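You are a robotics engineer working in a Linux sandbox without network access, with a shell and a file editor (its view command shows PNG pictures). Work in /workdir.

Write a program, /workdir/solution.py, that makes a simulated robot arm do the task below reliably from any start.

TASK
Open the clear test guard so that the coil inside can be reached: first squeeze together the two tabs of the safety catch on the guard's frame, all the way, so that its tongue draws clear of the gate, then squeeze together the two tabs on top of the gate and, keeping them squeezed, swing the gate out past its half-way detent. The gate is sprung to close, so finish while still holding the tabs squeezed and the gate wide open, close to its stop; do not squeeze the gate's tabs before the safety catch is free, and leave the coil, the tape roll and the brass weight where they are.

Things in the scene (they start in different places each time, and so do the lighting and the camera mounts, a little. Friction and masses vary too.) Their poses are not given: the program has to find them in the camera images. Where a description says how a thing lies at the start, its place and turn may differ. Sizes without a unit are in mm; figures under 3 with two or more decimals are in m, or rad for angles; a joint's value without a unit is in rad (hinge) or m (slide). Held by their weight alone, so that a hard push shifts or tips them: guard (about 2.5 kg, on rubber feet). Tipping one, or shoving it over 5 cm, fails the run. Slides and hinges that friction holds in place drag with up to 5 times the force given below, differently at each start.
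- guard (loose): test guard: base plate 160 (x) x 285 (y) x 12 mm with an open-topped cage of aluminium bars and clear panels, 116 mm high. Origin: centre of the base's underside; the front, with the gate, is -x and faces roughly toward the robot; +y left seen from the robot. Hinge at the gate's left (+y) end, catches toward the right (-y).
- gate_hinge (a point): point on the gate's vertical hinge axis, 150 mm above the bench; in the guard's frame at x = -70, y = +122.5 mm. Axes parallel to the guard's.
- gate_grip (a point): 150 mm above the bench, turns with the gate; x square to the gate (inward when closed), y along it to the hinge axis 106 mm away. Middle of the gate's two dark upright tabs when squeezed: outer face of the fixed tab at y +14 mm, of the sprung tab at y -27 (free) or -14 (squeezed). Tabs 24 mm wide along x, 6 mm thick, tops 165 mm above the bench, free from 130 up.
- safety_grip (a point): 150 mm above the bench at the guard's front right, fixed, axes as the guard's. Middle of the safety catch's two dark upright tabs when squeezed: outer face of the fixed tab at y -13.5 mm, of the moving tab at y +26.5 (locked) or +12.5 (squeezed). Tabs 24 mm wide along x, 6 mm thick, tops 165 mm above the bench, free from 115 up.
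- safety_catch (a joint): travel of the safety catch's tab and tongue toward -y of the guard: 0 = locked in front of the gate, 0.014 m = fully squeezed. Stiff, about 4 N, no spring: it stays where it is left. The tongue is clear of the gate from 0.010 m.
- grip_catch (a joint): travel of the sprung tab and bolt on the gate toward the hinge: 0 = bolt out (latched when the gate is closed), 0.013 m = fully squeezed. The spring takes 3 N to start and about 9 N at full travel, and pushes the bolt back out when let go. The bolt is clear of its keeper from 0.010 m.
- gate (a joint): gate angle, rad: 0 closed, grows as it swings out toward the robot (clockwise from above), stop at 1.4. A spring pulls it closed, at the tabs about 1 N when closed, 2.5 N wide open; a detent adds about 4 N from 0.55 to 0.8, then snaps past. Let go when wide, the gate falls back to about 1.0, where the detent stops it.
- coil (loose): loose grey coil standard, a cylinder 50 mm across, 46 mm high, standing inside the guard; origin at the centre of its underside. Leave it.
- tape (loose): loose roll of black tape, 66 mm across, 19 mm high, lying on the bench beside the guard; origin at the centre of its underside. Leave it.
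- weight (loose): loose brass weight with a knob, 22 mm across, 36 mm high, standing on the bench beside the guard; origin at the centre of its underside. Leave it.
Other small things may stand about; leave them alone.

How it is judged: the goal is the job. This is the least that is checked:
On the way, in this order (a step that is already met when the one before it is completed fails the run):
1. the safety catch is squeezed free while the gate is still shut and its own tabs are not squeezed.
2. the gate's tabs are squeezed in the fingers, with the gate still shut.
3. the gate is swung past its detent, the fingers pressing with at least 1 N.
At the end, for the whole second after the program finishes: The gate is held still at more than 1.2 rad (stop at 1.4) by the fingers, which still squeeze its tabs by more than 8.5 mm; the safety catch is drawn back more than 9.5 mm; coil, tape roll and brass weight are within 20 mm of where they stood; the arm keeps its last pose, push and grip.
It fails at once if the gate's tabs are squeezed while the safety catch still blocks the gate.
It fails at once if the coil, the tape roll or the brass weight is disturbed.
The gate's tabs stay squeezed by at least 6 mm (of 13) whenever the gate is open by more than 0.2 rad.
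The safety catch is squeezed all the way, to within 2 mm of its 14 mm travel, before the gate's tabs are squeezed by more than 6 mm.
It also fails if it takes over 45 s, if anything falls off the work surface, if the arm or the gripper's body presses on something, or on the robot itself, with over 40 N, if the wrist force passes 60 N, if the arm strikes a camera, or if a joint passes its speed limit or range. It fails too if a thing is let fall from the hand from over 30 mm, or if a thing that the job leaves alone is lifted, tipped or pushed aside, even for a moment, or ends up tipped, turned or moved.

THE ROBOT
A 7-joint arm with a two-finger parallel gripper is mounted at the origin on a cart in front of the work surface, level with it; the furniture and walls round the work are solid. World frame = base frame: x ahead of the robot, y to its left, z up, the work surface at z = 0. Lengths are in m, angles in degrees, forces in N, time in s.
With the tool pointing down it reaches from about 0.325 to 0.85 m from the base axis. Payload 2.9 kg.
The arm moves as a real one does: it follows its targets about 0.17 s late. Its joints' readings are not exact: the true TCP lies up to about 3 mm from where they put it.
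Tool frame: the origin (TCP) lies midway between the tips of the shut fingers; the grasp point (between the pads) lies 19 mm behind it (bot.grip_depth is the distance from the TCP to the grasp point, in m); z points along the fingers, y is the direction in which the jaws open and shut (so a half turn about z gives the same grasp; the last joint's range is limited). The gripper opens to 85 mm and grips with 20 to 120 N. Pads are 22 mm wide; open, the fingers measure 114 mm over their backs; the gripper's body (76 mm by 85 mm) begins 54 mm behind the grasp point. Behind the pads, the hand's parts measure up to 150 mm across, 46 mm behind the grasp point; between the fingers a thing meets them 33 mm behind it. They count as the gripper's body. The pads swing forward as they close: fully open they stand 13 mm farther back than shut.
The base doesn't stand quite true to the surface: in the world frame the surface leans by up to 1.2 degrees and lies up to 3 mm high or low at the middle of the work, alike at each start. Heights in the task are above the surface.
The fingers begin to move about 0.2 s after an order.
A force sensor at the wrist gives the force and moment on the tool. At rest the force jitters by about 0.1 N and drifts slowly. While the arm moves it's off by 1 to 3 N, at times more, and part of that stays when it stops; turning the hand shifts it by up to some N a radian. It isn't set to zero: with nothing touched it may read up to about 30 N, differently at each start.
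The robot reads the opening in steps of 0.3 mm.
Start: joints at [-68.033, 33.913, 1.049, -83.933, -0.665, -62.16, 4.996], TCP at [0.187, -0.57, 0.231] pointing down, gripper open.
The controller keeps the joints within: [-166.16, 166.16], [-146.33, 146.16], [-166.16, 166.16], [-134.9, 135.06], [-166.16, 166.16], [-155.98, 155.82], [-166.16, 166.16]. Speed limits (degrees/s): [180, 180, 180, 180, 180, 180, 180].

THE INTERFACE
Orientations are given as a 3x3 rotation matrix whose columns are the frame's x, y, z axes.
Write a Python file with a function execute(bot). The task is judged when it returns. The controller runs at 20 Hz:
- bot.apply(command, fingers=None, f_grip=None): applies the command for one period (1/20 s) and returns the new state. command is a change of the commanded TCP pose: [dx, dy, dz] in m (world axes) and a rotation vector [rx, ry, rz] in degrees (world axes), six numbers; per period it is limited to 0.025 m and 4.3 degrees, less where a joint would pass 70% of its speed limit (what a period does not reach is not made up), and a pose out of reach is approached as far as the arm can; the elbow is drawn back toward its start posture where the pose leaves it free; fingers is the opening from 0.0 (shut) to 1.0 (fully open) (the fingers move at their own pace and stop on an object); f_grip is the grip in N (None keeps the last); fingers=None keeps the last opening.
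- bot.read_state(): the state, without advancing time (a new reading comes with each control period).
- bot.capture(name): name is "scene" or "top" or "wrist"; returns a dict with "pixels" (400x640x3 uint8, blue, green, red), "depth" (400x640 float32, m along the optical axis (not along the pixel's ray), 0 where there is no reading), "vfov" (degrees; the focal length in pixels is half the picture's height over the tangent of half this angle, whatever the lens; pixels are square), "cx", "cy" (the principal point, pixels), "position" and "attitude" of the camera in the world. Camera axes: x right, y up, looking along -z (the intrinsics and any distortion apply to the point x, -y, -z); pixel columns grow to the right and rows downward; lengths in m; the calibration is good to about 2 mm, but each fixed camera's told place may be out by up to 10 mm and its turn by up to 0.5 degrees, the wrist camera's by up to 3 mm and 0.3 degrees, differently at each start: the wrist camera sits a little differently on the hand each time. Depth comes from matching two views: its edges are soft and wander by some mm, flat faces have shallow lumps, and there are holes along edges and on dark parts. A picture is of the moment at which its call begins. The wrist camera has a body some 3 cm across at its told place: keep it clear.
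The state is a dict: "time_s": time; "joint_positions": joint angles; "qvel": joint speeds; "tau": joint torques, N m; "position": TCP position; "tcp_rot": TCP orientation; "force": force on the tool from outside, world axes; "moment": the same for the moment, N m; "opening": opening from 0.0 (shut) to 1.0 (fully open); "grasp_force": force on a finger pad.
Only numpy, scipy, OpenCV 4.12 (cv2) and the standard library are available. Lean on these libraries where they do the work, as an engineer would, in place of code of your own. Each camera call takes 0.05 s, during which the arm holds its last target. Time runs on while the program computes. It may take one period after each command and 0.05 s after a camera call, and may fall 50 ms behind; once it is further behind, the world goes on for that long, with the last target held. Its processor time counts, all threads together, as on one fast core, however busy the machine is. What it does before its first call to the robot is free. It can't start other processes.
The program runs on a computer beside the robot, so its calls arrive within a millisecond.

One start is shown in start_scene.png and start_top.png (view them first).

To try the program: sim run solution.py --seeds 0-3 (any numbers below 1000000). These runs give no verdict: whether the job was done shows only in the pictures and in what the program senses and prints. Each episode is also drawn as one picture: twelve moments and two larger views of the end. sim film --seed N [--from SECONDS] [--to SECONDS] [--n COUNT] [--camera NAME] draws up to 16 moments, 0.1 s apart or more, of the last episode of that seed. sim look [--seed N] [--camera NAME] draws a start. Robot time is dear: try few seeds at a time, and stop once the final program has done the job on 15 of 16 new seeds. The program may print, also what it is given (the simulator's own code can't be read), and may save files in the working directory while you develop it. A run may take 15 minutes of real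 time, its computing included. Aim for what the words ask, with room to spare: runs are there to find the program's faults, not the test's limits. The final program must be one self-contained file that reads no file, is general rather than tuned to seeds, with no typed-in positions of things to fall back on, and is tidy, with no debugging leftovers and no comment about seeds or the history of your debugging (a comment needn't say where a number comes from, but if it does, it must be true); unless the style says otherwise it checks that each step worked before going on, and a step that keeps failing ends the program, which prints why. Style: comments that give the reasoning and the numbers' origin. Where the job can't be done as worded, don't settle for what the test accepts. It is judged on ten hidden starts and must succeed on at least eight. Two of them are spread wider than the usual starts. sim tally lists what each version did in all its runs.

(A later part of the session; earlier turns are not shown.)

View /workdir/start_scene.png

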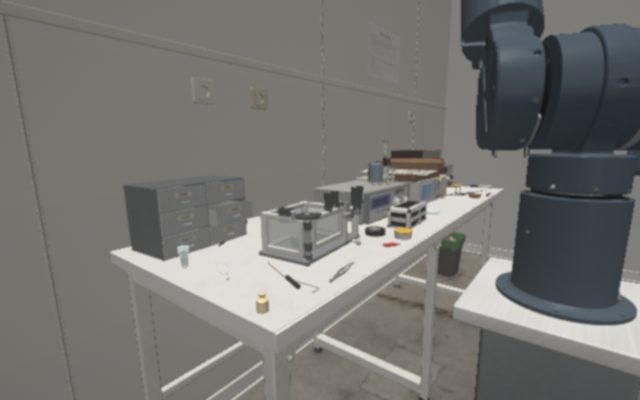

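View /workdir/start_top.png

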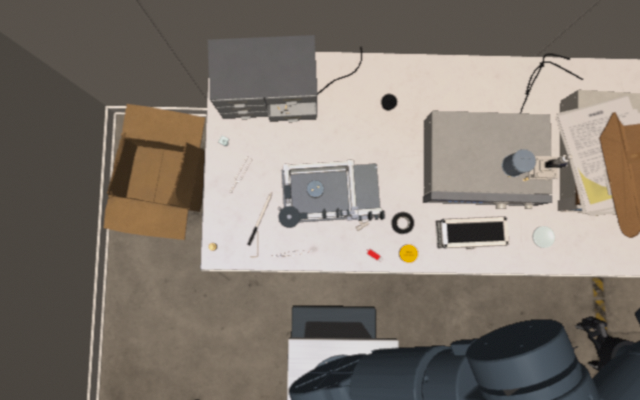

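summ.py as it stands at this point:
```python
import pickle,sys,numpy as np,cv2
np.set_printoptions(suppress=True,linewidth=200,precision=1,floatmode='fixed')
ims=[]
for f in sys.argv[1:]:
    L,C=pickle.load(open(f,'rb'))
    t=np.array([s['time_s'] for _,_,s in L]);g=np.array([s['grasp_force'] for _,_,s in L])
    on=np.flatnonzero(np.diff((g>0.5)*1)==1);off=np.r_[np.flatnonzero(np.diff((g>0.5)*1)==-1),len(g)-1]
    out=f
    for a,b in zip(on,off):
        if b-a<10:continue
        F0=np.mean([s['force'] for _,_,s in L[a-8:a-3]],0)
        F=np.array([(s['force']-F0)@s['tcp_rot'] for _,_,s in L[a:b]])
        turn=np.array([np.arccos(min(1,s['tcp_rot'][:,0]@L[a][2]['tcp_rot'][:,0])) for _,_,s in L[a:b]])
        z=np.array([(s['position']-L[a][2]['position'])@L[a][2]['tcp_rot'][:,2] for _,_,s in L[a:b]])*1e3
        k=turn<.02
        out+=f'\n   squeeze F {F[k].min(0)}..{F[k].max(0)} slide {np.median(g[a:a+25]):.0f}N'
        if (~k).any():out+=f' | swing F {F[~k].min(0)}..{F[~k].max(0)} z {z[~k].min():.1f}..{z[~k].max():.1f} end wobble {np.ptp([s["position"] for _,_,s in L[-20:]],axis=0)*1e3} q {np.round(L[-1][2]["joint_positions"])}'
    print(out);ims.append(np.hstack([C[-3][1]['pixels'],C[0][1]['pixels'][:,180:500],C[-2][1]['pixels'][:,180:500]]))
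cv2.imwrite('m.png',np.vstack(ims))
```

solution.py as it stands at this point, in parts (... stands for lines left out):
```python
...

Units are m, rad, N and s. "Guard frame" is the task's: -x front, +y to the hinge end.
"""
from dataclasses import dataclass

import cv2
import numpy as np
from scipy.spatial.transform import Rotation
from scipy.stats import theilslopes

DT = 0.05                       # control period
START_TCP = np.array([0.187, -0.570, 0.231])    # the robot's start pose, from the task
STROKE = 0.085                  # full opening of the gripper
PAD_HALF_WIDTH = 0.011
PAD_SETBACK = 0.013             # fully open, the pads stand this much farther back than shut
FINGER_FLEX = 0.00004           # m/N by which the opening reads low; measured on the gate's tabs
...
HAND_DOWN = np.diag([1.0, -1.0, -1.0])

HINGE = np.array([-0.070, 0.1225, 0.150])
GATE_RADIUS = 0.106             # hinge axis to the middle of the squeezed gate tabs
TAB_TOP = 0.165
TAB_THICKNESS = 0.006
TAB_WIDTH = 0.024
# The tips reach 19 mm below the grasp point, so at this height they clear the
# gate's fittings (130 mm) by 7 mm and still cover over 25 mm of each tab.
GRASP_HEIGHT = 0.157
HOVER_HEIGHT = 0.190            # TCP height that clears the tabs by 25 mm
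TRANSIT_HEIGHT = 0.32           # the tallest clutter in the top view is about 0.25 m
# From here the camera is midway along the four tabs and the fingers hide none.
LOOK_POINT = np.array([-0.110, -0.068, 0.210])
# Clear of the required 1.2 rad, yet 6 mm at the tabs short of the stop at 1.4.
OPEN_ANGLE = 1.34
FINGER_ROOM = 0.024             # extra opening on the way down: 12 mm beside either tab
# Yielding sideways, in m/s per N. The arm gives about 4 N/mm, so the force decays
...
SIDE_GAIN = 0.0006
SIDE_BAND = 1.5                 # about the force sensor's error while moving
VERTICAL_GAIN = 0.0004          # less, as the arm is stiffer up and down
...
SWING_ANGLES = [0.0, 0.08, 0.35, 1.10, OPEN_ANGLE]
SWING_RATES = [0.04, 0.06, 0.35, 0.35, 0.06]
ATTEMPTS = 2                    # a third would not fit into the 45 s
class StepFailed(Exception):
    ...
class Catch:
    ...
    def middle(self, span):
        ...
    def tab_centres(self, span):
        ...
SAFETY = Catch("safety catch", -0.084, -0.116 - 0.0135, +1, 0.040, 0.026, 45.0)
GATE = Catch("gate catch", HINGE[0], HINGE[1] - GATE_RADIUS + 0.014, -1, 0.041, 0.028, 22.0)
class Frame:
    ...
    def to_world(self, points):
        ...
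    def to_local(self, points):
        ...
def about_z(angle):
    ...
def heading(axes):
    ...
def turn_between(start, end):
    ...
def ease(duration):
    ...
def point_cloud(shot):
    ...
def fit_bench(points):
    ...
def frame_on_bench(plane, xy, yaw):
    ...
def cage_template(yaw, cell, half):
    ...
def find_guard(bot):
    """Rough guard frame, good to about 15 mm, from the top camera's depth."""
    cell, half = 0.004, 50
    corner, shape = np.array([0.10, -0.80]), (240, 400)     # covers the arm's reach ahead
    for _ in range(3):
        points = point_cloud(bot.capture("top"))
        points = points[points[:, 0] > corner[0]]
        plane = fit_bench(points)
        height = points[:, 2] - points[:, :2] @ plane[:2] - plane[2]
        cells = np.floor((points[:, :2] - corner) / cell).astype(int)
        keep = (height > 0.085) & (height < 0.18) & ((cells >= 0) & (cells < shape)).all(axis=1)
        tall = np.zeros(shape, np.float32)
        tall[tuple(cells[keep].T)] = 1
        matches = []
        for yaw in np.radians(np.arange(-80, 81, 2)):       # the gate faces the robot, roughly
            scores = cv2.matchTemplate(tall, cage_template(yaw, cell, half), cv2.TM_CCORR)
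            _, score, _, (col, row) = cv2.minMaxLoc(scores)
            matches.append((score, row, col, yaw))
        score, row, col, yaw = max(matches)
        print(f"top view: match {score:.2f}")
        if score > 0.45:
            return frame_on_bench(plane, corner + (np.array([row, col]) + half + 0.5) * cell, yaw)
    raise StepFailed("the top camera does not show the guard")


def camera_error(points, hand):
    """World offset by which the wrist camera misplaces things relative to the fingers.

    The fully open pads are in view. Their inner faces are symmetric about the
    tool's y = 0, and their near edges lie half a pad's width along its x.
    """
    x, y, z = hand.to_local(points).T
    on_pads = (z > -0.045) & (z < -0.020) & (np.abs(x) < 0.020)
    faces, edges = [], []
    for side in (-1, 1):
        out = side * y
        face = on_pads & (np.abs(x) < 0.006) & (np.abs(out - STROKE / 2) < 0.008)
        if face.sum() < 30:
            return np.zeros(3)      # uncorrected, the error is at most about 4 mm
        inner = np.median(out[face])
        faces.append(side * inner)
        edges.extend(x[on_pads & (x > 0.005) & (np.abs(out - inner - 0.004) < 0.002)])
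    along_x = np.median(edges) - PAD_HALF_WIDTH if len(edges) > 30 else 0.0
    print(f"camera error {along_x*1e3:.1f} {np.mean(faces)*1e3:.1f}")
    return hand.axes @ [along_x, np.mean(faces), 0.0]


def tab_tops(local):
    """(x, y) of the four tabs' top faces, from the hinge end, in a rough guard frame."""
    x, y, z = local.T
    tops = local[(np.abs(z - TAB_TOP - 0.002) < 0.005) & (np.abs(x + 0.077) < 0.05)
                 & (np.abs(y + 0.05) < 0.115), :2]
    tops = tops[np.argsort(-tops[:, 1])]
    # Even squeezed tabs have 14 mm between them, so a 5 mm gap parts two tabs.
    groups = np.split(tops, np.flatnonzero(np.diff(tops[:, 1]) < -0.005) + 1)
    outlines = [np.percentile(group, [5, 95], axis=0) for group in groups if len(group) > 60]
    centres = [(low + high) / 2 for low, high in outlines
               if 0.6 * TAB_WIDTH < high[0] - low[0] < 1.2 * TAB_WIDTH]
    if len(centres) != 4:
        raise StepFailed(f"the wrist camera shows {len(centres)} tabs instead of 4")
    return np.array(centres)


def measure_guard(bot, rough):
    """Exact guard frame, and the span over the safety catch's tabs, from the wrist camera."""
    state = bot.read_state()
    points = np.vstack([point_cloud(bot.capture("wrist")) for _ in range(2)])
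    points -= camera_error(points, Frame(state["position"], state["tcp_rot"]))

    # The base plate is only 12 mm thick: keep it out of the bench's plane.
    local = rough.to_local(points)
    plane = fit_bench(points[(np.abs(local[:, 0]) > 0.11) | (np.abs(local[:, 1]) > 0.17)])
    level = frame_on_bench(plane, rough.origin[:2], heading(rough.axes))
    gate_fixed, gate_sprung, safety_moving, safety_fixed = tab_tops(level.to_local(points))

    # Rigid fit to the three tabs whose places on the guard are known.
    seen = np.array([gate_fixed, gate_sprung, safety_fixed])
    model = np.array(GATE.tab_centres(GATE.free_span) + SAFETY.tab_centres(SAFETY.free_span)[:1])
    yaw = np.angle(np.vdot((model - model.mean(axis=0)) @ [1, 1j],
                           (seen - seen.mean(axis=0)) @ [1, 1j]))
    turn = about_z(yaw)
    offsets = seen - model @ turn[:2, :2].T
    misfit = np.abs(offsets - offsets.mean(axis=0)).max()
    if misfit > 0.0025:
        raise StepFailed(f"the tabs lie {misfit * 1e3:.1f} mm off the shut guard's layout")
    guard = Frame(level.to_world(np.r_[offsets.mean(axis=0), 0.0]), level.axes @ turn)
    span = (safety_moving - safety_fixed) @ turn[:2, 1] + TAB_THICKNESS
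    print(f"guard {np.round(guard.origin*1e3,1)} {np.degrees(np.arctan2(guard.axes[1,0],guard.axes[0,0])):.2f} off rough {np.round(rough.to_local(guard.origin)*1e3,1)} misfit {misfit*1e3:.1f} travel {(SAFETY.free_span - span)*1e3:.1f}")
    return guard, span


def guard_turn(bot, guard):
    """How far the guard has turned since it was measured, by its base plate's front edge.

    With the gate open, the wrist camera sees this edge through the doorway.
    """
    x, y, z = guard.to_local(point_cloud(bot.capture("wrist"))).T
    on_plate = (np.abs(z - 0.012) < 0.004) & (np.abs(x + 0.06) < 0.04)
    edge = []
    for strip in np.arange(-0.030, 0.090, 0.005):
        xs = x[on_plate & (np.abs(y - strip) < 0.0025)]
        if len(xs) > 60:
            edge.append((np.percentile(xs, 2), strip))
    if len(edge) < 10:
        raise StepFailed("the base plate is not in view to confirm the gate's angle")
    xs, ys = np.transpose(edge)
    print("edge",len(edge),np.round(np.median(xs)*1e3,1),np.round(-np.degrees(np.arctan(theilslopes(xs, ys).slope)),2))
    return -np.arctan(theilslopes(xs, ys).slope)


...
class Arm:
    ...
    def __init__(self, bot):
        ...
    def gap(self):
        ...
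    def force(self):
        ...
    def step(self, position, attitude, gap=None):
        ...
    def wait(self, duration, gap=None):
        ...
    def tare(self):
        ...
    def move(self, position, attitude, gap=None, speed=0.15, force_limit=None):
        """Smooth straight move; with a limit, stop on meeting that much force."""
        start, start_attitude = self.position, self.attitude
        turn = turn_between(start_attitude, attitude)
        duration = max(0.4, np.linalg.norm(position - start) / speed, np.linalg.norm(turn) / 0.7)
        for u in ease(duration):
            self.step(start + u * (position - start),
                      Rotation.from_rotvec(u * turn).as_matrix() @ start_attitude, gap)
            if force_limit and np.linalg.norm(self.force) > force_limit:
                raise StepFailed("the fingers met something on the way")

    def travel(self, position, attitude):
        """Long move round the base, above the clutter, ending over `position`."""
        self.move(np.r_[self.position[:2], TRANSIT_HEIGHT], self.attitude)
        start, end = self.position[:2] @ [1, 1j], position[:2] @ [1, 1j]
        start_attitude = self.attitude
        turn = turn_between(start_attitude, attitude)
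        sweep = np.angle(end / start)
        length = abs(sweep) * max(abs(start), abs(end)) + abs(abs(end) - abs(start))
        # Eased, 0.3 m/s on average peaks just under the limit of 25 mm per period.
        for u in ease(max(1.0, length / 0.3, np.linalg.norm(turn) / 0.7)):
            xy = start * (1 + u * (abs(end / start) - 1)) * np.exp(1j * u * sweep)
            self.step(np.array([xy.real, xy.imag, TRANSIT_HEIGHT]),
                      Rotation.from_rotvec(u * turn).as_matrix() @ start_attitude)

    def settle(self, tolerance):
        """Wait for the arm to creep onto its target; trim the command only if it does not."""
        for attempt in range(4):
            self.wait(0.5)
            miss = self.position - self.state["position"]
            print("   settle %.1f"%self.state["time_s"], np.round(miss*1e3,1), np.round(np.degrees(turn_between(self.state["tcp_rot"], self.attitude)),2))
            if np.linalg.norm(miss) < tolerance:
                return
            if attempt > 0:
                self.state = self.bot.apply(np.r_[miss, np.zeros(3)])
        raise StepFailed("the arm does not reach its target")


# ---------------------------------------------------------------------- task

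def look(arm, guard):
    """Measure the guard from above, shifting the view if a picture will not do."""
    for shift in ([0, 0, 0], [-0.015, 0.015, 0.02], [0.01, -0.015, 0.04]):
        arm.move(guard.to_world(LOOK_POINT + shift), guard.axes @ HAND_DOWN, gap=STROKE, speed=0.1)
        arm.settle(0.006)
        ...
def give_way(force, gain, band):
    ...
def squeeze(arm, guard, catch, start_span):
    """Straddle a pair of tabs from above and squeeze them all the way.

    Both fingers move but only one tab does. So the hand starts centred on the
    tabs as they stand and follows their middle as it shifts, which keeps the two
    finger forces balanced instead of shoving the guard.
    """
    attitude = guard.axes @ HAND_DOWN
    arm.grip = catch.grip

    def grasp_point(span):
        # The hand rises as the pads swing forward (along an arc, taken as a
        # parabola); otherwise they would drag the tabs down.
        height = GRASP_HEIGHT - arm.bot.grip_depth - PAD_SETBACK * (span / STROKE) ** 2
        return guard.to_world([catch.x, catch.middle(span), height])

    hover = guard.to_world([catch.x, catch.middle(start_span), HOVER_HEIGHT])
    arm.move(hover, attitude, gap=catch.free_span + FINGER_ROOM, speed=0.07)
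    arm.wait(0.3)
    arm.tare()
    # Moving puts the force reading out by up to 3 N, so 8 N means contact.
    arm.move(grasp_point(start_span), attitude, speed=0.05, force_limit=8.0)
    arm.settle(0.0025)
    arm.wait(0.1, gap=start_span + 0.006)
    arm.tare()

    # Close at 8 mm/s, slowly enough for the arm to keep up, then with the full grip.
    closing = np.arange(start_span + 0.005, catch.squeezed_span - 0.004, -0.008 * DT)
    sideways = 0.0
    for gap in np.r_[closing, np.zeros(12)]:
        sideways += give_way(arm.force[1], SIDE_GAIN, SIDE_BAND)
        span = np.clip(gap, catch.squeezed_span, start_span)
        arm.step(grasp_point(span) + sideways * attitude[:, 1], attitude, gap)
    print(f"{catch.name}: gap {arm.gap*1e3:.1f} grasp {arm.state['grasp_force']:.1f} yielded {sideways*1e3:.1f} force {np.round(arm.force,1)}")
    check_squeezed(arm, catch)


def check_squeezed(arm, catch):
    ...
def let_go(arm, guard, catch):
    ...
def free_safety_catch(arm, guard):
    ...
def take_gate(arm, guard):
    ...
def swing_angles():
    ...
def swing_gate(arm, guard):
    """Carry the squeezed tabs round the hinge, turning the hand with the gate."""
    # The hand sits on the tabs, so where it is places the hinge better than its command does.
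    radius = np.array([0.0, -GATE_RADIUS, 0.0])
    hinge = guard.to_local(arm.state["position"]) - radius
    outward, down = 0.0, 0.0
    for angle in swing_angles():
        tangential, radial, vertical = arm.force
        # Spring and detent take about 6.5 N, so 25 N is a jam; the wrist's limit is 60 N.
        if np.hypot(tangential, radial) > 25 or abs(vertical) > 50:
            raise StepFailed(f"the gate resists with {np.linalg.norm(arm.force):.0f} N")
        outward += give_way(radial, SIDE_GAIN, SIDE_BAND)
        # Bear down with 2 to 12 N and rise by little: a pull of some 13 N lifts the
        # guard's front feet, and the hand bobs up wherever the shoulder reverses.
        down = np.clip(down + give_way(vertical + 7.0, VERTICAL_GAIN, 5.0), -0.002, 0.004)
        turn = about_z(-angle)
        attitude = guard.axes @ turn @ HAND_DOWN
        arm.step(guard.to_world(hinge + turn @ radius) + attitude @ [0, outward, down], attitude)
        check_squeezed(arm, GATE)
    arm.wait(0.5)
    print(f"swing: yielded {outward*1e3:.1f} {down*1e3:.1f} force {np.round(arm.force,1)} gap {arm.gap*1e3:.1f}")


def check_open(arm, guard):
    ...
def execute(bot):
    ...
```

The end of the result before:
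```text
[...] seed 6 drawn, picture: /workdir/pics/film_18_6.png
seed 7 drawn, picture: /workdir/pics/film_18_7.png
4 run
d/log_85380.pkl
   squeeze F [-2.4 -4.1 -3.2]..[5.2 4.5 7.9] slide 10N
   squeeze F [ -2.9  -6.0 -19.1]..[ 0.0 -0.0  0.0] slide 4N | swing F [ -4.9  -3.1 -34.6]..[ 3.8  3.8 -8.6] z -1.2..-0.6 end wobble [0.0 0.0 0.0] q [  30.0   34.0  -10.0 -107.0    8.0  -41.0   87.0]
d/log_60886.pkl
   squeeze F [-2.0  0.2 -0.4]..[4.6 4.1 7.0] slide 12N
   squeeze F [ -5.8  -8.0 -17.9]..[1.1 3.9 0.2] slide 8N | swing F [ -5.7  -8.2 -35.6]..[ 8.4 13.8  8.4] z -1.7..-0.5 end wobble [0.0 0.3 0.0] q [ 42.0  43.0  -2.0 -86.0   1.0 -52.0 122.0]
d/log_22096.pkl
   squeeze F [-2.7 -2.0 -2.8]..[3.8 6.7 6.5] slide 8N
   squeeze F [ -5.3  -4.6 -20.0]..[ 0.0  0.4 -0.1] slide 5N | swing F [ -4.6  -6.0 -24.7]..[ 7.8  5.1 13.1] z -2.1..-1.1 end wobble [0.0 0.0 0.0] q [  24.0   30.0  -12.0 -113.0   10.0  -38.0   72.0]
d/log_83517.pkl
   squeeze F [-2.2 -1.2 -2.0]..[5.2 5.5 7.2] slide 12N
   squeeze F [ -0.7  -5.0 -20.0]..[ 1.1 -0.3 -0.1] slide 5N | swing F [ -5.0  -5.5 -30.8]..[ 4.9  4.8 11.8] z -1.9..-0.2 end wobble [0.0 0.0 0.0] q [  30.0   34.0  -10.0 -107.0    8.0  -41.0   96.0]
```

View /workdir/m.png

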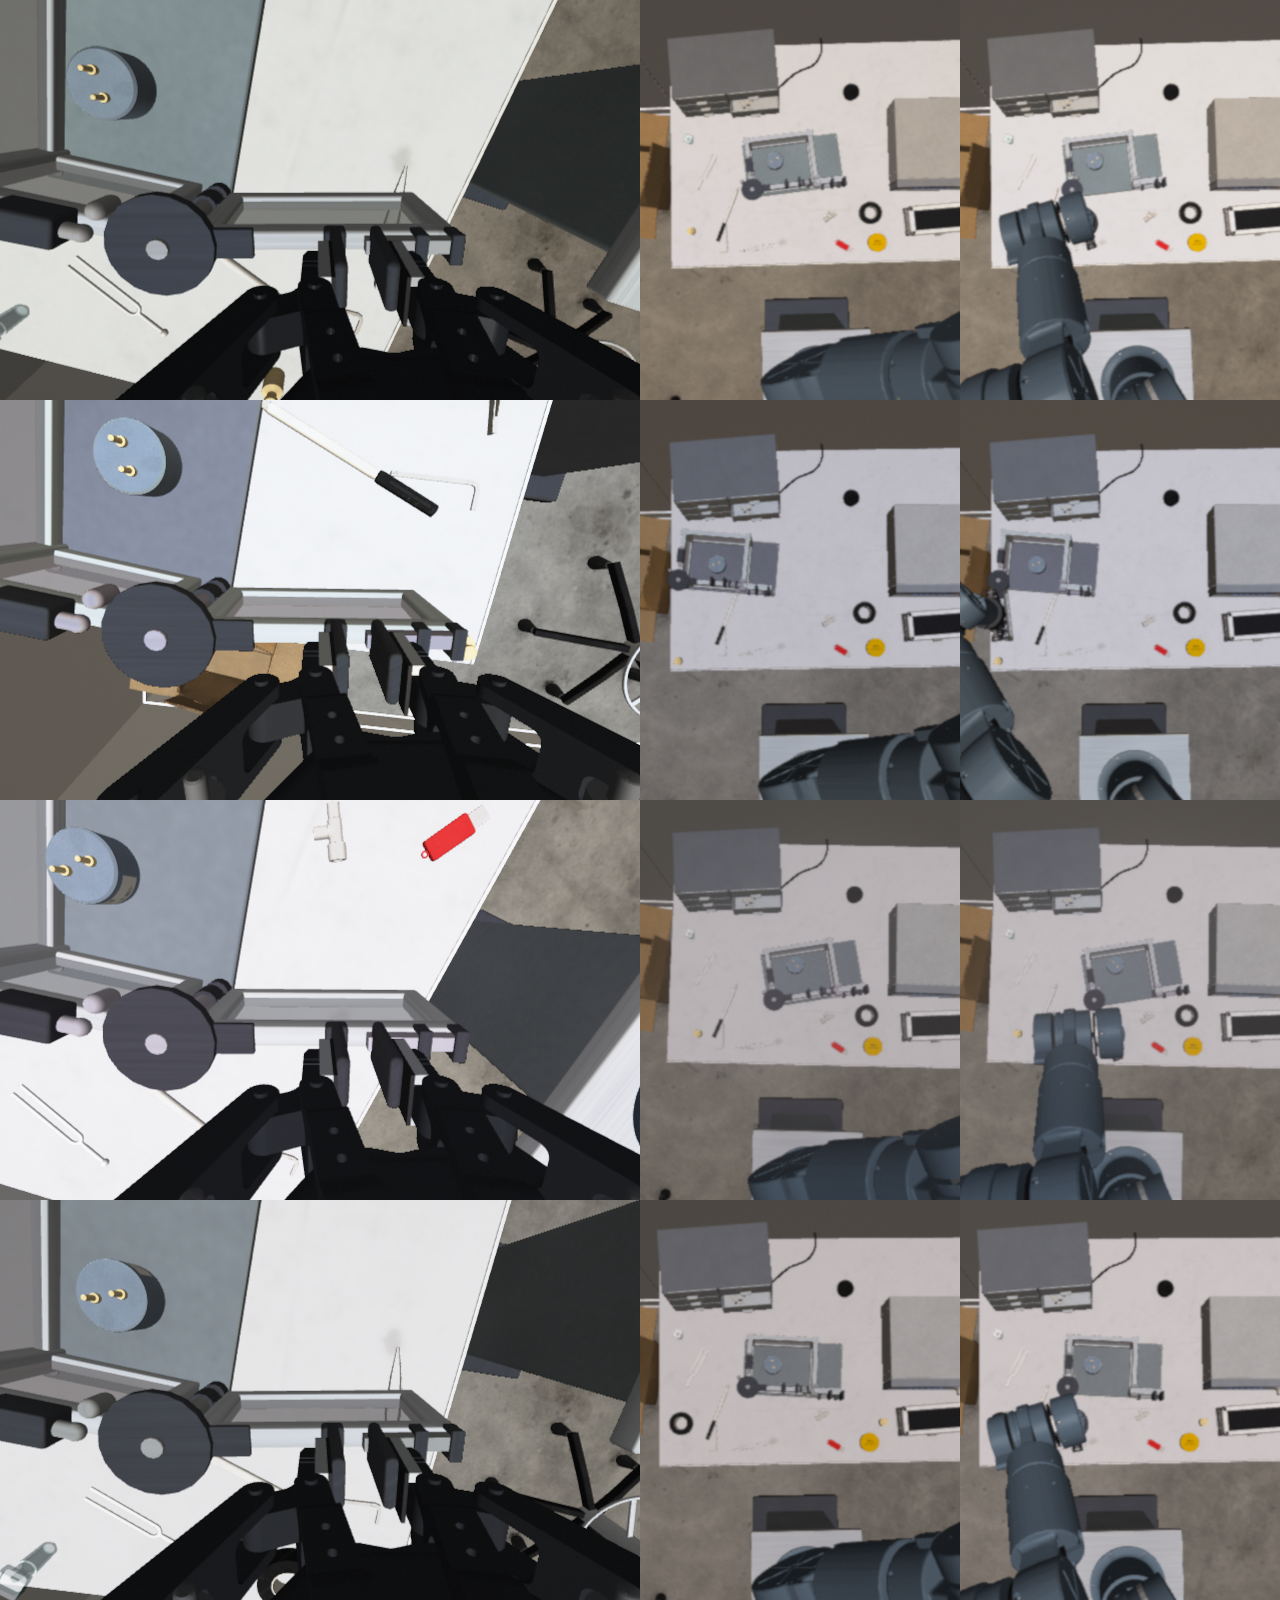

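```bash
cd /workdir; python3 - <<'E'
import re
s=open('solution.py').read()
def rep(a,b):
    global s
    assert a in s,a
    s=s.replace(a,b)
for key in ('top view: match','camera error {','f"guard {np.round','print("edge"','   settle %','yielded {sideways','swing: yielded'):
    n=len(s);s='\n'.join(l for l in s.split('\n') if key not in l);assert len(s)<n,key
a=s.index('    def settle(');b=s.index('# ---------------------------------------------------------------------- task')
s=s[:a]+'''    def settle(self, tolerance):
        """Wait for the arm to creep onto its target; trim the command only if it does not."""
        for trim in (False, False, True, True):
            if trim:
                self.state = self.bot.apply(np.r_[self.position - self.state["position"], 0, 0, 0])
            self.wait(0.5)
            if np.linalg.norm(self.position - self.state["position"]) < tolerance:
                return
        raise StepFailed("the arm does not reach its target")


'''+s[b:]
rep('''                raise StepFailed("the fingers met''','''                self.step(self.state["position"], self.attitude)    # the command runs ahead
                raise StepFailed("the fingers met''')
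rep('''    tops = local[(np.abs(z - TAB_TOP - 0.002) < 0.005) & (np.abs(x + 0.077) < 0.05)
                 & (np.abs(y + 0.05) < 0.115), :2]
    tops = tops[np.argsort(-tops[:, 1])]
''','''    # Along the guard's front, nothing but the tabs comes within 15 mm of their height.
    tabs = local[(np.abs(z - TAB_TOP) < 0.015) & (np.abs(x + 0.077) < 0.05)
                 & (np.abs(y + 0.05) < 0.115)]
    if len(tabs) < 300:
        raise StepFailed("the wrist camera shows no tabs")
    tops = tabs[np.abs(tabs[:, 2] - np.percentile(tabs[:, 2], 90)) < 0.003, :2]
    # Stray depth readings stand alone; true ones have many neighbours.
    tops = tops[KDTree(tops).query_ball_point(tops, 0.002, return_length=True) >= 6]
    tops = tops[np.argsort(-tops[:, 1])]
''')
rep("from scipy.spatial.transform","from scipy.spatial import KDTree\nfrom scipy.spatial.transform")
rep("-0.002, 0.004)","-0.003, 0.004)")
rep("by 7 mm and","by 8 mm and")
rep("    return -np.arctan(theilslopes(xs, ys).slope)","    return -np.arctan(theilslopes(xs, ys).slope)")
rep("        if score > 0.45:\n","        if score > 0.45:                                    # the guard scores about 0.7\n")
rep("    # Rigid fit to the three tabs whose places on the guard are known.\n","    # Rigid fit to the three tabs whose places on the guard are known. With points\n    # as complex numbers, the best turn is the angle of their inner product.\n")
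rep("    if misfit > 0.0025:\n","    if misfit > 0.0025:                 # a good picture fits to under 1 mm\n")
rep("        start, end = self.position[:2] @ [1, 1j], position[:2] @ [1, 1j]\n","        start, end = complex(*self.position[:2]), complex(*position[:2])    # for polar form\n")
open('solution.py','w').write(s)
E
cat > off.py <<'E'
import pickle,glob,numpy as np,cv2,time
import solution as S
class B:
    def __init__(s,C):s.C=list(C)
    def capture(s,n):return s.C.pop(0)[1]
    def read_state(s):return s.C[0][2]
for f in glob.glob('d/log*'):
    L,C=pickle.load(open(f,'rb'));b=B(C);r=S.find_guard(b);t=time.time()
    g,sp=S.measure_guard(b,r);g2,sp2=S.measure_guard(b,g);print(np.round(g2.origin*1e3,1),round(np.degrees(S.heading(g.axes)),2),round(np.degrees(S.heading(g2.axes)),2),round(sp*1e3,1),round(sp2*1e3,1),round(time.time()-t,2))
    # start from a bad rough pose, and with 40% of the depth knocked out in blobs
    rng=np.random.default_rng(0);C2=[]
    for n,c,s in C[1:3]:
        m=cv2.GaussianBlur(rng.normal(size=(400,640)),(0,0),2);C2.append((n,dict(c,depth=np.where(m>np.percentile(m,60),0,c['depth'])),s))
    bad=S.Frame(g.to_world([.018,-.018,.012]),g.axes@S.about_z(.06))
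    try:g3,sp3=S.measure_guard(B(C2),bad);print('   degraded',np.round(g.to_local(g3.origin)*1e3,1),round(np.degrees(S.heading(g3.axes)-S.heading(g.axes)),2))
    except S.StepFailed as e:print('   degraded',e)
    # best match elsewhere, clutter heights
    P=S.point_cloud(C[0][1]);P=P[P[:,0]>.1];l=g.to_local(P);h=l[:,2];k=(h>.085)&(h<.18)&~((abs(l[:,0])<.11)&(abs(l[:,1])<.17))
    ij=np.floor((P[k,:2]-[.1,-.8])/.004).astype(int);ij=ij[((ij>=0)&(ij<(240,400))).all(1)];T=np.zeros((240,400),np.float32);T[tuple(ij.T)]=1
    print('   false match',max(cv2.matchTemplate(T,S.cage_template(y,.004,50),cv2.TM_CCORR).max() for y in np.radians(np.arange(-80,81,2))),'tallest',np.percentile(h[(P[:,0]>.33)&(P[:,0]<.95)&(P[:,1]>-.65)],99.95))
    # gate angle straight from the last picture: gate's top bar against the plate's edge
    x,y,z=g2.to_local(S.point_cloud(C[-3][1])).T;rr=np.hypot(x+.07,y-.1225);k=(abs(z-.116)<.006)&(x<-.11)&(rr>.05)&(rr<.082)
    print('   gate bar bearing',round(np.median(np.arctan2(-.07-x[k],.1225-y[k])),3))
E
python3 off.py
cat > fault.py <<'E'

_sq=squeeze;_n=[0]
def squeeze(arm,guard,catch,span):
    import dataclasses
    _n[0]+=1
    if _n[0]==1:
        st=arm.step
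        arm.step=lambda p,a,gap=None: st(p,a,None if gap is None else max(gap,0.033))
        try:_sq(arm,guard,dataclasses.replace(catch,squeezed_span=0.033),span)
        finally: del arm.step
    else:_sq(arm,guard,catch,span)
E
cat solution.py fault.py wrap_tail.py > dev.py; sim run dev.py --seeds 8 | tee o.txt;  python3 summ.py $(grep -o 'd/log.*pkl' o.txt)
```

```text
[615.4  29.6  -2.2] -2.87 -3.09 38.4 25.6 0.17
   degraded [ 0.1 -0.1 -0. ] -0.09
   false match 0.35242873 tallest 0.25783789429058496
   gate bar bearing 1.327
[634.8  51.4  -1.4] 5.99 5.63 38.4 25.8 0.13
   degraded [-0.3  0.2 -0. ] 0.11
   false match 0.34150258 tallest 0.25666501221709587
   gate bar bearing 1.358
[610.4  -5.5  -0.8] 10.49 10.57 39.6 25.7 0.12
   degraded [-0.3 -0.5 -0. ] -0.51
   false match 0.35630977 tallest 0.2670753572247836
   gate bar bearing 1.32
[651.  239.9  -4.9] -5.29 -5.49 39.2 25.8 0.12
   degraded [-0.1  0.2  0. ] 0.16
   false match 0.3414175 tallest 0.2565933157691326
   gate bar bearing 1.301
seed 8: ran (40.32 s, 0.32 s of it while the program computed)
  peaks (forces smoothed over 0.04 s; joint_speed as a share of its limit): {'wrist_N': 23.87, 'joint_speed': 0.17}
  printed:
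    Attempt failed: the safety catch is not squeezed: fingers 33.4 mm apart, pressing with 9 N.
    Safety catch drawn back 6.3 mm.
    Safety catch drawn back 14.3 mm.
    Holding the gate open at 1.34 rad, tabs 27.9 mm across.
    d/log_62279.pkl
seed 8 drawn, picture: /workdir/pics/film_19_8.png
1 run
d/log_62279.pkl
   squeeze F [-1.2 -3.4 -3.3]..[5.7 1.6 6.0] slide 9N
   squeeze F [-3.1 -5.6 -3.6]..[2.4 9.0 3.6] slide 10N
   squeeze F [ -8.7  -9.0 -21.1]..[-0.2 -0.9 -1.0] slide 7N | swing F [ -5.3 -10.2 -21.0]..[ 4.5  7.8 15.3] z -3.5..-1.3 end wobble [0.0 0.0 0.0] q [  28.0   28.0  -17.0 -121.0   13.0  -33.0   56.0]
```

```bash
cd /workdir; sed -i 's/if score > 0.45:                                    # the guard scores about 0.7/if score > 0.5:                 # the guard scores about 0.7, clutter up to 0.36/; s/top view is about 0.25 m/top view is about 0.26 m/' solution.py; cat solution.py; awk 'length>100' solution.py
```

```text
"""Open the test guard: free the safety catch, squeeze the gate's tabs, swing and hold.

The top camera finds the cage roughly; the wrist camera then measures the four
tabs. Both pairs are gripped from above. The guard stands loose, so the hand
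gives way to sideways force whenever it is holding on to it.

Units are m, rad, N and s. "Guard frame" is the task's: -x front, +y to the hinge end.
"""
from dataclasses import dataclass

import cv2
import numpy as np
from scipy.spatial import KDTree
from scipy.spatial.transform import Rotation
from scipy.stats import theilslopes

DT = 0.05                       # control period
START_TCP = np.array([0.187, -0.570, 0.231])    # the robot's start pose, from the task
STROKE = 0.085                  # full opening of the gripper
PAD_HALF_WIDTH = 0.011
PAD_SETBACK = 0.013             # fully open, the pads stand this much farther back than shut
FINGER_FLEX = 0.00004           # m/N by which the opening reads low; measured on the gate's tabs
# Tool axes in the guard frame: fingers down, jaws along y, camera over the cage.
HAND_DOWN = np.diag([1.0, -1.0, -1.0])

HINGE = np.array([-0.070, 0.1225, 0.150])
GATE_RADIUS = 0.106             # hinge axis to the middle of the squeezed gate tabs
TAB_TOP = 0.165
TAB_THICKNESS = 0.006
TAB_WIDTH = 0.024
# The tips reach 19 mm below the grasp point, so at this height they clear the
# gate's fittings (130 mm) by 8 mm and still cover over 25 mm of each tab.
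GRASP_HEIGHT = 0.157
HOVER_HEIGHT = 0.190            # TCP height that clears the tabs by 25 mm
TRANSIT_HEIGHT = 0.32           # the tallest clutter in the top view is about 0.26 m
# From here the camera is midway along the four tabs and the fingers hide none.
LOOK_POINT = np.array([-0.110, -0.068, 0.210])
# Clear of the required 1.2 rad, yet 6 mm at the tabs short of the stop at 1.4.
OPEN_ANGLE = 1.34
FINGER_ROOM = 0.024             # extra opening on the way down: 12 mm beside either tab
# Yielding sideways, in m/s per N. The arm gives about 4 N/mm, so the force decays
# in 0.4 s: twice the arm's lag, which keeps the loop calm.
SIDE_GAIN = 0.0006
SIDE_BAND = 1.5                 # about the force sensor's error while moving
VERTICAL_GAIN = 0.0004          # less, as the arm is stiffer up and down
# Swing rate (rad/s) against angle. As the arm sets off, its joints come unstuck one
# by one and the hand strays some mm up or down; a creep lets the yielding keep up.
SWING_ANGLES = [0.0, 0.08, 0.35, 1.10, OPEN_ANGLE]
SWING_RATES = [0.04, 0.06, 0.35, 0.35, 0.06]
ATTEMPTS = 2                    # a third would not fit into the 45 s


class StepFailed(Exception):
    """A step could not be done or did not check out."""


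@dataclass(frozen=True)
class Catch:
    """A pair of tabs, in the guard frame, with the gate shut."""
    name: str
    x: float
    fixed_face: float           # y of the fixed tab's outer face
    side: int                   # the moving tab lies toward this sign of y
    free_span: float            # over the outer faces
    squeezed_span: float
    grip: float                 # finger force

    def middle(self, span):
        """y midway between the outer faces when they are `span` apart."""
        return self.fixed_face + self.side * span / 2

    def tab_centres(self, span):
        """(x, y) of the fixed and of the moving tab."""
        offsets = (TAB_THICKNESS / 2, span - TAB_THICKNESS / 2)
        return [(self.x, self.fixed_face + self.side * d) for d in offsets]


# Spans are from the task. It does not place safety_grip: (-84, -116) mm was
# measured with the wrist camera against the gate's tabs and the cage's bars.
# Each grip is over twice what its catch needs (5 x 4 N and 9 N) but not much more,
# so that the pads slip along the tabs before they can wrench the guard.
SAFETY = Catch("safety catch", -0.084, -0.116 - 0.0135, +1, 0.040, 0.026, 45.0)
GATE = Catch("gate catch", HINGE[0], HINGE[1] - GATE_RADIUS + 0.014, -1, 0.041, 0.028, 22.0)


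@dataclass(frozen=True)
class Frame:
    """A rigid frame in the world."""
    origin: np.ndarray
    axes: np.ndarray

    def to_world(self, points):
        return np.asarray(points) @ self.axes.T + self.origin

    def to_local(self, points):
        return (np.asarray(points) - self.origin) @ self.axes


def about_z(angle):
    return Rotation.from_euler("z", angle).as_matrix()


def heading(axes):
    """Bearing of a frame's x axis in the world's plan."""
    return np.arctan2(axes[1, 0], axes[0, 0])


def turn_between(start, end):
    """Rotation vector, in world axes, that takes one orientation to another."""
    return Rotation.from_matrix(end @ start.T).as_rotvec()


def ease(duration):
    """Progress from 0 to 1, one value per period, starting and ending at rest."""
    count = max(1, round(duration / DT))
    return (1 - np.cos(np.pi * np.arange(1, count + 1) / count)) / 2


# ---------------------------------------------------------------- perception

def point_cloud(shot):
    """World points of all the pixels that have a depth."""
    depth = shot["depth"]
    focal = depth.shape[0] / 2 / np.tan(np.radians(shot["vfov"]) / 2)
    rows, cols = np.nonzero(depth > 0)
    rays = np.c_[(cols - shot["cx"]) / focal, (shot["cy"] - rows) / focal, -np.ones(len(rows))]
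    camera = Frame(np.asarray(shot["position"]), np.asarray(shot["attitude"]))
    return camera.to_world(rays * depth[rows, cols, None])


def fit_bench(points):
    """Coefficients of the bench's plane z = a x + b y + c, trimming away clutter."""
    points = points[np.abs(points[:, 2]) < 0.035][::7]
    if len(points) < 300:
        raise StepFailed("too little of the bench is in view")
    design = np.c_[points[:, :2], np.ones(len(points))]
    plane = np.array([0.0, 0.0, np.median(points[:, 2])])
    for band in (0.015, 0.008, 0.005, 0.003):
        near = np.abs(design @ plane - points[:, 2]) < band
        plane = np.linalg.lstsq(design[near], points[near, 2], rcond=None)[0]
    return plane


def frame_on_bench(plane, xy, yaw):
    """The frame that stands square on the bench at this place and heading."""
    up = np.array([-plane[0], -plane[1], 1.0])
    lean = Rotation.align_vectors([up / np.linalg.norm(up)], [[0.0, 0.0, 1.0]])[0]
    return Frame(np.r_[xy, plane @ np.r_[xy, 1.0]], lean.as_matrix() @ about_z(yaw))


def cage_template(yaw, cell, half):
    """Plan of the guard's tall parts: they weigh +1 in all, the gaps round them -1.

    The outlines (bars, hinge disc, catch arm) were read off depth images.
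    """
    steps = np.arange(-half, half + 1) * cell
    along, across = np.meshgrid(steps, steps, indexing="ij")
    x = np.cos(yaw) * along + np.sin(yaw) * across
    y = np.cos(yaw) * across - np.sin(yaw) * along
    outside_edge = (np.abs(x) < 0.072) & (y > -0.062) & (y < 0.130)
    inside_edge = (np.abs(x + 0.003) < 0.058) & (y > -0.046) & (y < 0.114)
    disc = np.hypot(x - HINGE[0], y - HINGE[1]) < 0.031
    catch_arm = (np.abs(x + 0.075) < 0.012) & (y > -0.135) & (y < 0)
    tall = (outside_edge & ~inside_edge) | disc | catch_arm
    low = (np.abs(x) < 0.11) & (np.abs(y) < 0.165) & ~tall
    return (tall / tall.sum() - low / low.sum()).astype(np.float32)


def find_guard(bot):
    """Rough guard frame, good to about 15 mm, from the top camera's depth."""
    cell, half = 0.004, 50
    corner, shape = np.array([0.10, -0.80]), (240, 400)     # covers the arm's reach ahead
    for _ in range(3):
        points = point_cloud(bot.capture("top"))
        points = points[points[:, 0] > corner[0]]
        plane = fit_bench(points)
        height = points[:, 2] - points[:, :2] @ plane[:2] - plane[2]
        cells = np.floor((points[:, :2] - corner) / cell).astype(int)
        keep = (height > 0.085) & (height < 0.18) & ((cells >= 0) & (cells < shape)).all(axis=1)
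        tall = np.zeros(shape, np.float32)
        tall[tuple(cells[keep].T)] = 1
        matches = []
        for yaw in np.radians(np.arange(-80, 81, 2)):       # the gate faces the robot, roughly
            scores = cv2.matchTemplate(tall, cage_template(yaw, cell, half), cv2.TM_CCORR)
            _, score, _, (col, row) = cv2.minMaxLoc(scores)
            matches.append((score, row, col, yaw))
        score, row, col, yaw = max(matches)
        if score > 0.5:                 # the guard scores about 0.7, clutter up to 0.36
            return frame_on_bench(plane, corner + (np.array([row, col]) + half + 0.5) * cell, yaw)
    raise StepFailed("the top camera does not show the guard")


def camera_error(points, hand):
    """World offset by which the wrist camera misplaces things relative to the fingers.

    The fully open pads are in view. Their inner faces are symmetric about the
    tool's y = 0, and their near edges lie half a pad's width along its x.
    """
    x, y, z = hand.to_local(points).T
    on_pads = (z > -0.045) & (z < -0.020) & (np.abs(x) < 0.020)
    faces, edges = [], []
    for side in (-1, 1):
        out = side * y
        face = on_pads & (np.abs(x) < 0.006) & (np.abs(out - STROKE / 2) < 0.008)
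        if face.sum() < 30:
            return np.zeros(3)      # uncorrected, the error is at most about 4 mm
        inner = np.median(out[face])
        faces.append(side * inner)
        edges.extend(x[on_pads & (x > 0.005) & (np.abs(out - inner - 0.004) < 0.002)])
    along_x = np.median(edges) - PAD_HALF_WIDTH if len(edges) > 30 else 0.0
    return hand.axes @ [along_x, np.mean(faces), 0.0]


def tab_tops(local):
    """(x, y) of the four tabs' top faces, from the hinge end, in a rough guard frame."""
    x, y, z = local.T
    # Along the guard's front, nothing but the tabs comes within 15 mm of their height.
    tabs = local[(np.abs(z - TAB_TOP) < 0.015) & (np.abs(x + 0.077) < 0.05)
                 & (np.abs(y + 0.05) < 0.115)]
    if len(tabs) < 300:
        raise StepFailed("the wrist camera shows no tabs")
    tops = tabs[np.abs(tabs[:, 2] - np.percentile(tabs[:, 2], 90)) < 0.003, :2]
    # Stray depth readings stand alone; true ones have many neighbours.
    tops = tops[KDTree(tops).query_ball_point(tops, 0.002, return_length=True) >= 6]
    tops = tops[np.argsort(-tops[:, 1])]
    # Even squeezed tabs have 14 mm between them, so a 5 mm gap parts two tabs.
    groups = np.split(tops, np.flatnonzero(np.diff(tops[:, 1]) < -0.005) + 1)
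    outlines = [np.percentile(group, [5, 95], axis=0) for group in groups if len(group) > 60]
    centres = [(low + high) / 2 for low, high in outlines
               if 0.6 * TAB_WIDTH < high[0] - low[0] < 1.2 * TAB_WIDTH]
    if len(centres) != 4:
        raise StepFailed(f"the wrist camera shows {len(centres)} tabs instead of 4")
    return np.array(centres)


def measure_guard(bot, rough):
    """Exact guard frame, and the span over the safety catch's tabs, from the wrist camera."""
    state = bot.read_state()
    points = np.vstack([point_cloud(bot.capture("wrist")) for _ in range(2)])
    points -= camera_error(points, Frame(state["position"], state["tcp_rot"]))

    # The base plate is only 12 mm thick: keep it out of the bench's plane.
    local = rough.to_local(points)
    plane = fit_bench(points[(np.abs(local[:, 0]) > 0.11) | (np.abs(local[:, 1]) > 0.17)])
    level = frame_on_bench(plane, rough.origin[:2], heading(rough.axes))
    gate_fixed, gate_sprung, safety_moving, safety_fixed = tab_tops(level.to_local(points))

    # Rigid fit to the three tabs whose places on the guard are known. With points
    # as complex numbers, the best turn is the angle of their inner product.
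    seen = np.array([gate_fixed, gate_sprung, safety_fixed])
    model = np.array(GATE.tab_centres(GATE.free_span) + SAFETY.tab_centres(SAFETY.free_span)[:1])
    yaw = np.angle(np.vdot((model - model.mean(axis=0)) @ [1, 1j],
                           (seen - seen.mean(axis=0)) @ [1, 1j]))
    turn = about_z(yaw)
    offsets = seen - model @ turn[:2, :2].T
    misfit = np.abs(offsets - offsets.mean(axis=0)).max()
    if misfit > 0.0025:                 # a good picture fits to under 1 mm
        raise StepFailed(f"the tabs lie {misfit * 1e3:.1f} mm off the shut guard's layout")
    guard = Frame(level.to_world(np.r_[offsets.mean(axis=0), 0.0]), level.axes @ turn)
    span = (safety_moving - safety_fixed) @ turn[:2, 1] + TAB_THICKNESS
    return guard, span


def guard_turn(bot, guard):
    """How far the guard has turned since it was measured, by its base plate's front edge.

    With the gate open, the wrist camera sees this edge through the doorway.
    """
    x, y, z = guard.to_local(point_cloud(bot.capture("wrist"))).T
    on_plate = (np.abs(z - 0.012) < 0.004) & (np.abs(x + 0.06) < 0.04)
    edge = []
    for strip in np.arange(-0.030, 0.090, 0.005):
        xs = x[on_plate & (np.abs(y - strip) < 0.0025)]
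        if len(xs) > 60:
            edge.append((np.percentile(xs, 2), strip))
    if len(edge) < 10:
        raise StepFailed("the base plate is not in view to confirm the gate's angle")
    xs, ys = np.transpose(edge)
    return -np.arctan(theilslopes(xs, ys).slope)


# -------------------------------------------------------------------- motion

class Arm:
    """Absolute poses on top of the robot's incremental commands."""

    def __init__(self, bot):
        self.bot = bot
        self.state = bot.read_state()
        # At rest the arm sags 10 mm off its command and makes that up once it
        # moves, so count from the stated start pose instead of the reading.
        self.position = START_TCP
        self.attitude = about_z(heading(self.state["tcp_rot"])) @ HAND_DOWN
        self.grip = SAFETY.grip
        self.force_zero = np.array(self.state["force"])

    @property
    def gap(self):
        """Distance between the pads."""
        return self.state["opening"] * STROKE + FINGER_FLEX * self.state["grasp_force"]

    @property
    def force(self):
        """Outside force since the last tare, in tool axes."""
        return (self.state["force"] - self.force_zero) @ self.state["tcp_rot"]

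    def step(self, position, attitude, gap=None):
        """Spend one period heading for this pose and, if given, this finger gap."""
        command = np.r_[position - self.position, np.degrees(turn_between(self.attitude, attitude))]
        self.position, self.attitude = np.array(position), attitude
        fingers = None if gap is None else gap / STROKE
        self.state = self.bot.apply(command, fingers=fingers, f_grip=self.grip)

    def wait(self, duration, gap=None):
        for _ in range(round(duration / DT)):
            self.step(self.position, self.attitude, gap)

    def tare(self):
        readings = []
        for _ in range(4):
            self.wait(DT)
            readings.append(self.state["force"])
        self.force_zero = np.mean(readings, axis=0)

    def move(self, position, attitude, gap=None, speed=0.15, force_limit=None):
        """Smooth straight move; with a limit, stop on meeting that much force."""
        start, start_attitude = self.position, self.attitude
        turn = turn_between(start_attitude, attitude)
        duration = max(0.4, np.linalg.norm(position - start) / speed, np.linalg.norm(turn) / 0.7)
        for u in ease(duration):
            self.step(start + u * (position - start),
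                      Rotation.from_rotvec(u * turn).as_matrix() @ start_attitude, gap)
            if force_limit and np.linalg.norm(self.force) > force_limit:
                self.step(self.state["position"], self.attitude)    # the command runs ahead
                raise StepFailed("the fingers met something on the way")

    def travel(self, position, attitude):
        """Long move round the base, above the clutter, ending over `position`."""
        self.move(np.r_[self.position[:2], TRANSIT_HEIGHT], self.attitude)
        start, end = complex(*self.position[:2]), complex(*position[:2])    # for polar form
        start_attitude = self.attitude
        turn = turn_between(start_attitude, attitude)
        sweep = np.angle(end / start)
        length = abs(sweep) * max(abs(start), abs(end)) + abs(abs(end) - abs(start))
        # Eased, 0.3 m/s on average peaks just under the limit of 25 mm per period.
        for u in ease(max(1.0, length / 0.3, np.linalg.norm(turn) / 0.7)):
            xy = start * (1 + u * (abs(end / start) - 1)) * np.exp(1j * u * sweep)
            self.step(np.array([xy.real, xy.imag, TRANSIT_HEIGHT]),
                      Rotation.from_rotvec(u * turn).as_matrix() @ start_attitude)

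    def settle(self, tolerance):
        """Wait for the arm to creep onto its target; trim the command only if it does not."""
        for trim in (False, False, True, True):
            if trim:
                self.state = self.bot.apply(np.r_[self.position - self.state["position"], 0, 0, 0])
            self.wait(0.5)
            if np.linalg.norm(self.position - self.state["position"]) < tolerance:
                return
        raise StepFailed("the arm does not reach its target")


# ---------------------------------------------------------------------- task

def look(arm, guard):
    """Measure the guard from above, shifting the view if a picture will not do."""
    for shift in ([0, 0, 0], [-0.015, 0.015, 0.02], [0.01, -0.015, 0.04]):
        arm.move(guard.to_world(LOOK_POINT + shift), guard.axes @ HAND_DOWN, gap=STROKE, speed=0.1)
        arm.settle(0.006)
        try:
            return measure_guard(arm.bot, guard)
        except StepFailed as error:
            print(f"Picture rejected: {error}.")
    raise StepFailed("the guard's tabs could not be measured")


def give_way(force, gain, band):
    """Distance by which the hand yields this period to the force beyond a dead band."""
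    excess = force - np.clip(force, -band, band)
    return np.clip(gain * excess, -0.008, 0.008) * DT


def squeeze(arm, guard, catch, start_span):
    """Straddle a pair of tabs from above and squeeze them all the way.

    Both fingers move but only one tab does. So the hand starts centred on the
    tabs as they stand and follows their middle as it shifts, which keeps the two
    finger forces balanced instead of shoving the guard.
    """
    attitude = guard.axes @ HAND_DOWN
    arm.grip = catch.grip

    def grasp_point(span):
        # The hand rises as the pads swing forward (along an arc, taken as a
        # parabola); otherwise they would drag the tabs down.
        height = GRASP_HEIGHT - arm.bot.grip_depth - PAD_SETBACK * (span / STROKE) ** 2
        return guard.to_world([catch.x, catch.middle(span), height])

    hover = guard.to_world([catch.x, catch.middle(start_span), HOVER_HEIGHT])
    arm.move(hover, attitude, gap=catch.free_span + FINGER_ROOM, speed=0.07)
    arm.wait(0.3)
    arm.tare()
    # Moving puts the force reading out by up to 3 N, so 8 N means contact.
    arm.move(grasp_point(start_span), attitude, speed=0.05, force_limit=8.0)
    arm.settle(0.0025)
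    arm.wait(0.1, gap=start_span + 0.006)
    arm.tare()

    # Close at 8 mm/s, slowly enough for the arm to keep up, then with the full grip.
    closing = np.arange(start_span + 0.005, catch.squeezed_span - 0.004, -0.008 * DT)
    sideways = 0.0
    for gap in np.r_[closing, np.zeros(12)]:
        sideways += give_way(arm.force[1], SIDE_GAIN, SIDE_BAND)
        span = np.clip(gap, catch.squeezed_span, start_span)
        arm.step(grasp_point(span) + sideways * attitude[:, 1], attitude, gap)
    check_squeezed(arm, catch)


def check_squeezed(arm, catch):
    """The pads must press on both tabs, within 1.5 mm of the end of their travel."""
    # Under the full grip the safety catch reads up to 2 mm past its stop, hence the -5 mm.
    if not -0.005 < arm.gap - catch.squeezed_span < 0.0015 or arm.state["grasp_force"] < 10:
        raise StepFailed(f"the {catch.name} is not squeezed: fingers {arm.gap * 1e3:.1f} mm apart,"
                         f" pressing with {arm.state['grasp_force']:.0f} N")


def let_go(arm, guard, catch):
    """Open wider than the free tabs and rise clear of them."""
    arm.wait(0.5, gap=catch.free_span + FINGER_ROOM)
    x, y, _ = guard.to_local(arm.position)
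    arm.move(guard.to_world([x, y, HOVER_HEIGHT]), arm.attitude, speed=0.08)


def free_safety_catch(arm, guard):
    """Squeeze the safety catch and see that it stayed back. Returns the guard, measured anew."""
    span = SAFETY.free_span
    for _ in range(ATTEMPTS):
        try:
            squeeze(arm, guard, SAFETY, span)
        except StepFailed as error:
            print(f"Attempt failed: {error}.")
        let_go(arm, guard, SAFETY)
        guard, span = look(arm, guard)
        print(f"Safety catch drawn back {(SAFETY.free_span - span) * 1e3:.1f} mm.")
        if span < SAFETY.squeezed_span + 0.0015:
            return guard
    raise StepFailed("the safety catch does not go all the way back")


def take_gate(arm, guard):
    """Squeeze the gate's tabs and keep hold. Returns the guard frame that was used."""
    for _ in range(ATTEMPTS):
        try:
            squeeze(arm, guard, GATE, GATE.free_span)
            return guard
        except StepFailed as error:
            print(f"Attempt failed: {error}.")
        let_go(arm, guard, GATE)
        guard, _ = look(arm, guard)
    raise StepFailed("the gate's tabs could not be squeezed")


def swing_angles():
    """The gate's angle in each period: the swing, then 2 s for the forces to ease off."""
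    angles = [0.0]
    while angles[-1] < OPEN_ANGLE:
        angles.append(angles[-1] + np.interp(angles[-1], SWING_ANGLES, SWING_RATES) * DT)
    return angles[:-1] + [OPEN_ANGLE] * round(2.0 / DT)


def swing_gate(arm, guard):
    """Carry the squeezed tabs round the hinge, turning the hand with the gate."""
    # The hand sits on the tabs, so where it is places the hinge better than its command does.
    radius = np.array([0.0, -GATE_RADIUS, 0.0])
    hinge = guard.to_local(arm.state["position"]) - radius
    outward, down = 0.0, 0.0
    for angle in swing_angles():
        tangential, radial, vertical = arm.force
        # Spring and detent take about 6.5 N, so 25 N is a jam; the wrist's limit is 60 N.
        if np.hypot(tangential, radial) > 25 or abs(vertical) > 50:
            raise StepFailed(f"the gate resists with {np.linalg.norm(arm.force):.0f} N")
        outward += give_way(radial, SIDE_GAIN, SIDE_BAND)
        # Bear down with 2 to 12 N and rise by little: a pull of some 13 N lifts the
        # guard's front feet, and the hand bobs up wherever the shoulder reverses.
        down = np.clip(down + give_way(vertical + 7.0, VERTICAL_GAIN, 5.0), -0.003, 0.004)
        turn = about_z(-angle)
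        attitude = guard.axes @ turn @ HAND_DOWN
        arm.step(guard.to_world(hinge + turn @ radius) + attitude @ [0, outward, down], attitude)
        check_squeezed(arm, GATE)
    arm.wait(0.5)


def check_open(arm, guard):
    """The gate's angle is the held tabs' bearing from the hinge, less any turn of the guard."""
    check_squeezed(arm, GATE)
    x, y, _ = HINGE - guard.to_local(arm.state["position"])
    angle = np.arctan2(x, y) + guard_turn(arm.bot, guard)
    if angle < 1.25:
        raise StepFailed(f"the gate is only {angle:.2f} rad open")
    print(f"Holding the gate open at {angle:.2f} rad, tabs {arm.gap * 1e3:.1f} mm across.")


def execute(bot):
    try:
        guard = find_guard(bot)
        arm = Arm(bot)
        arm.travel(guard.to_world(LOOK_POINT), guard.axes @ HAND_DOWN)
        guard, _ = look(arm, guard)
        guard = free_safety_catch(arm, guard)
        guard = take_gate(arm, guard)
        swing_gate(arm, guard)
        check_open(arm, guard)
    except StepFailed as error:
        print(f"Stopped: {error}.")
```

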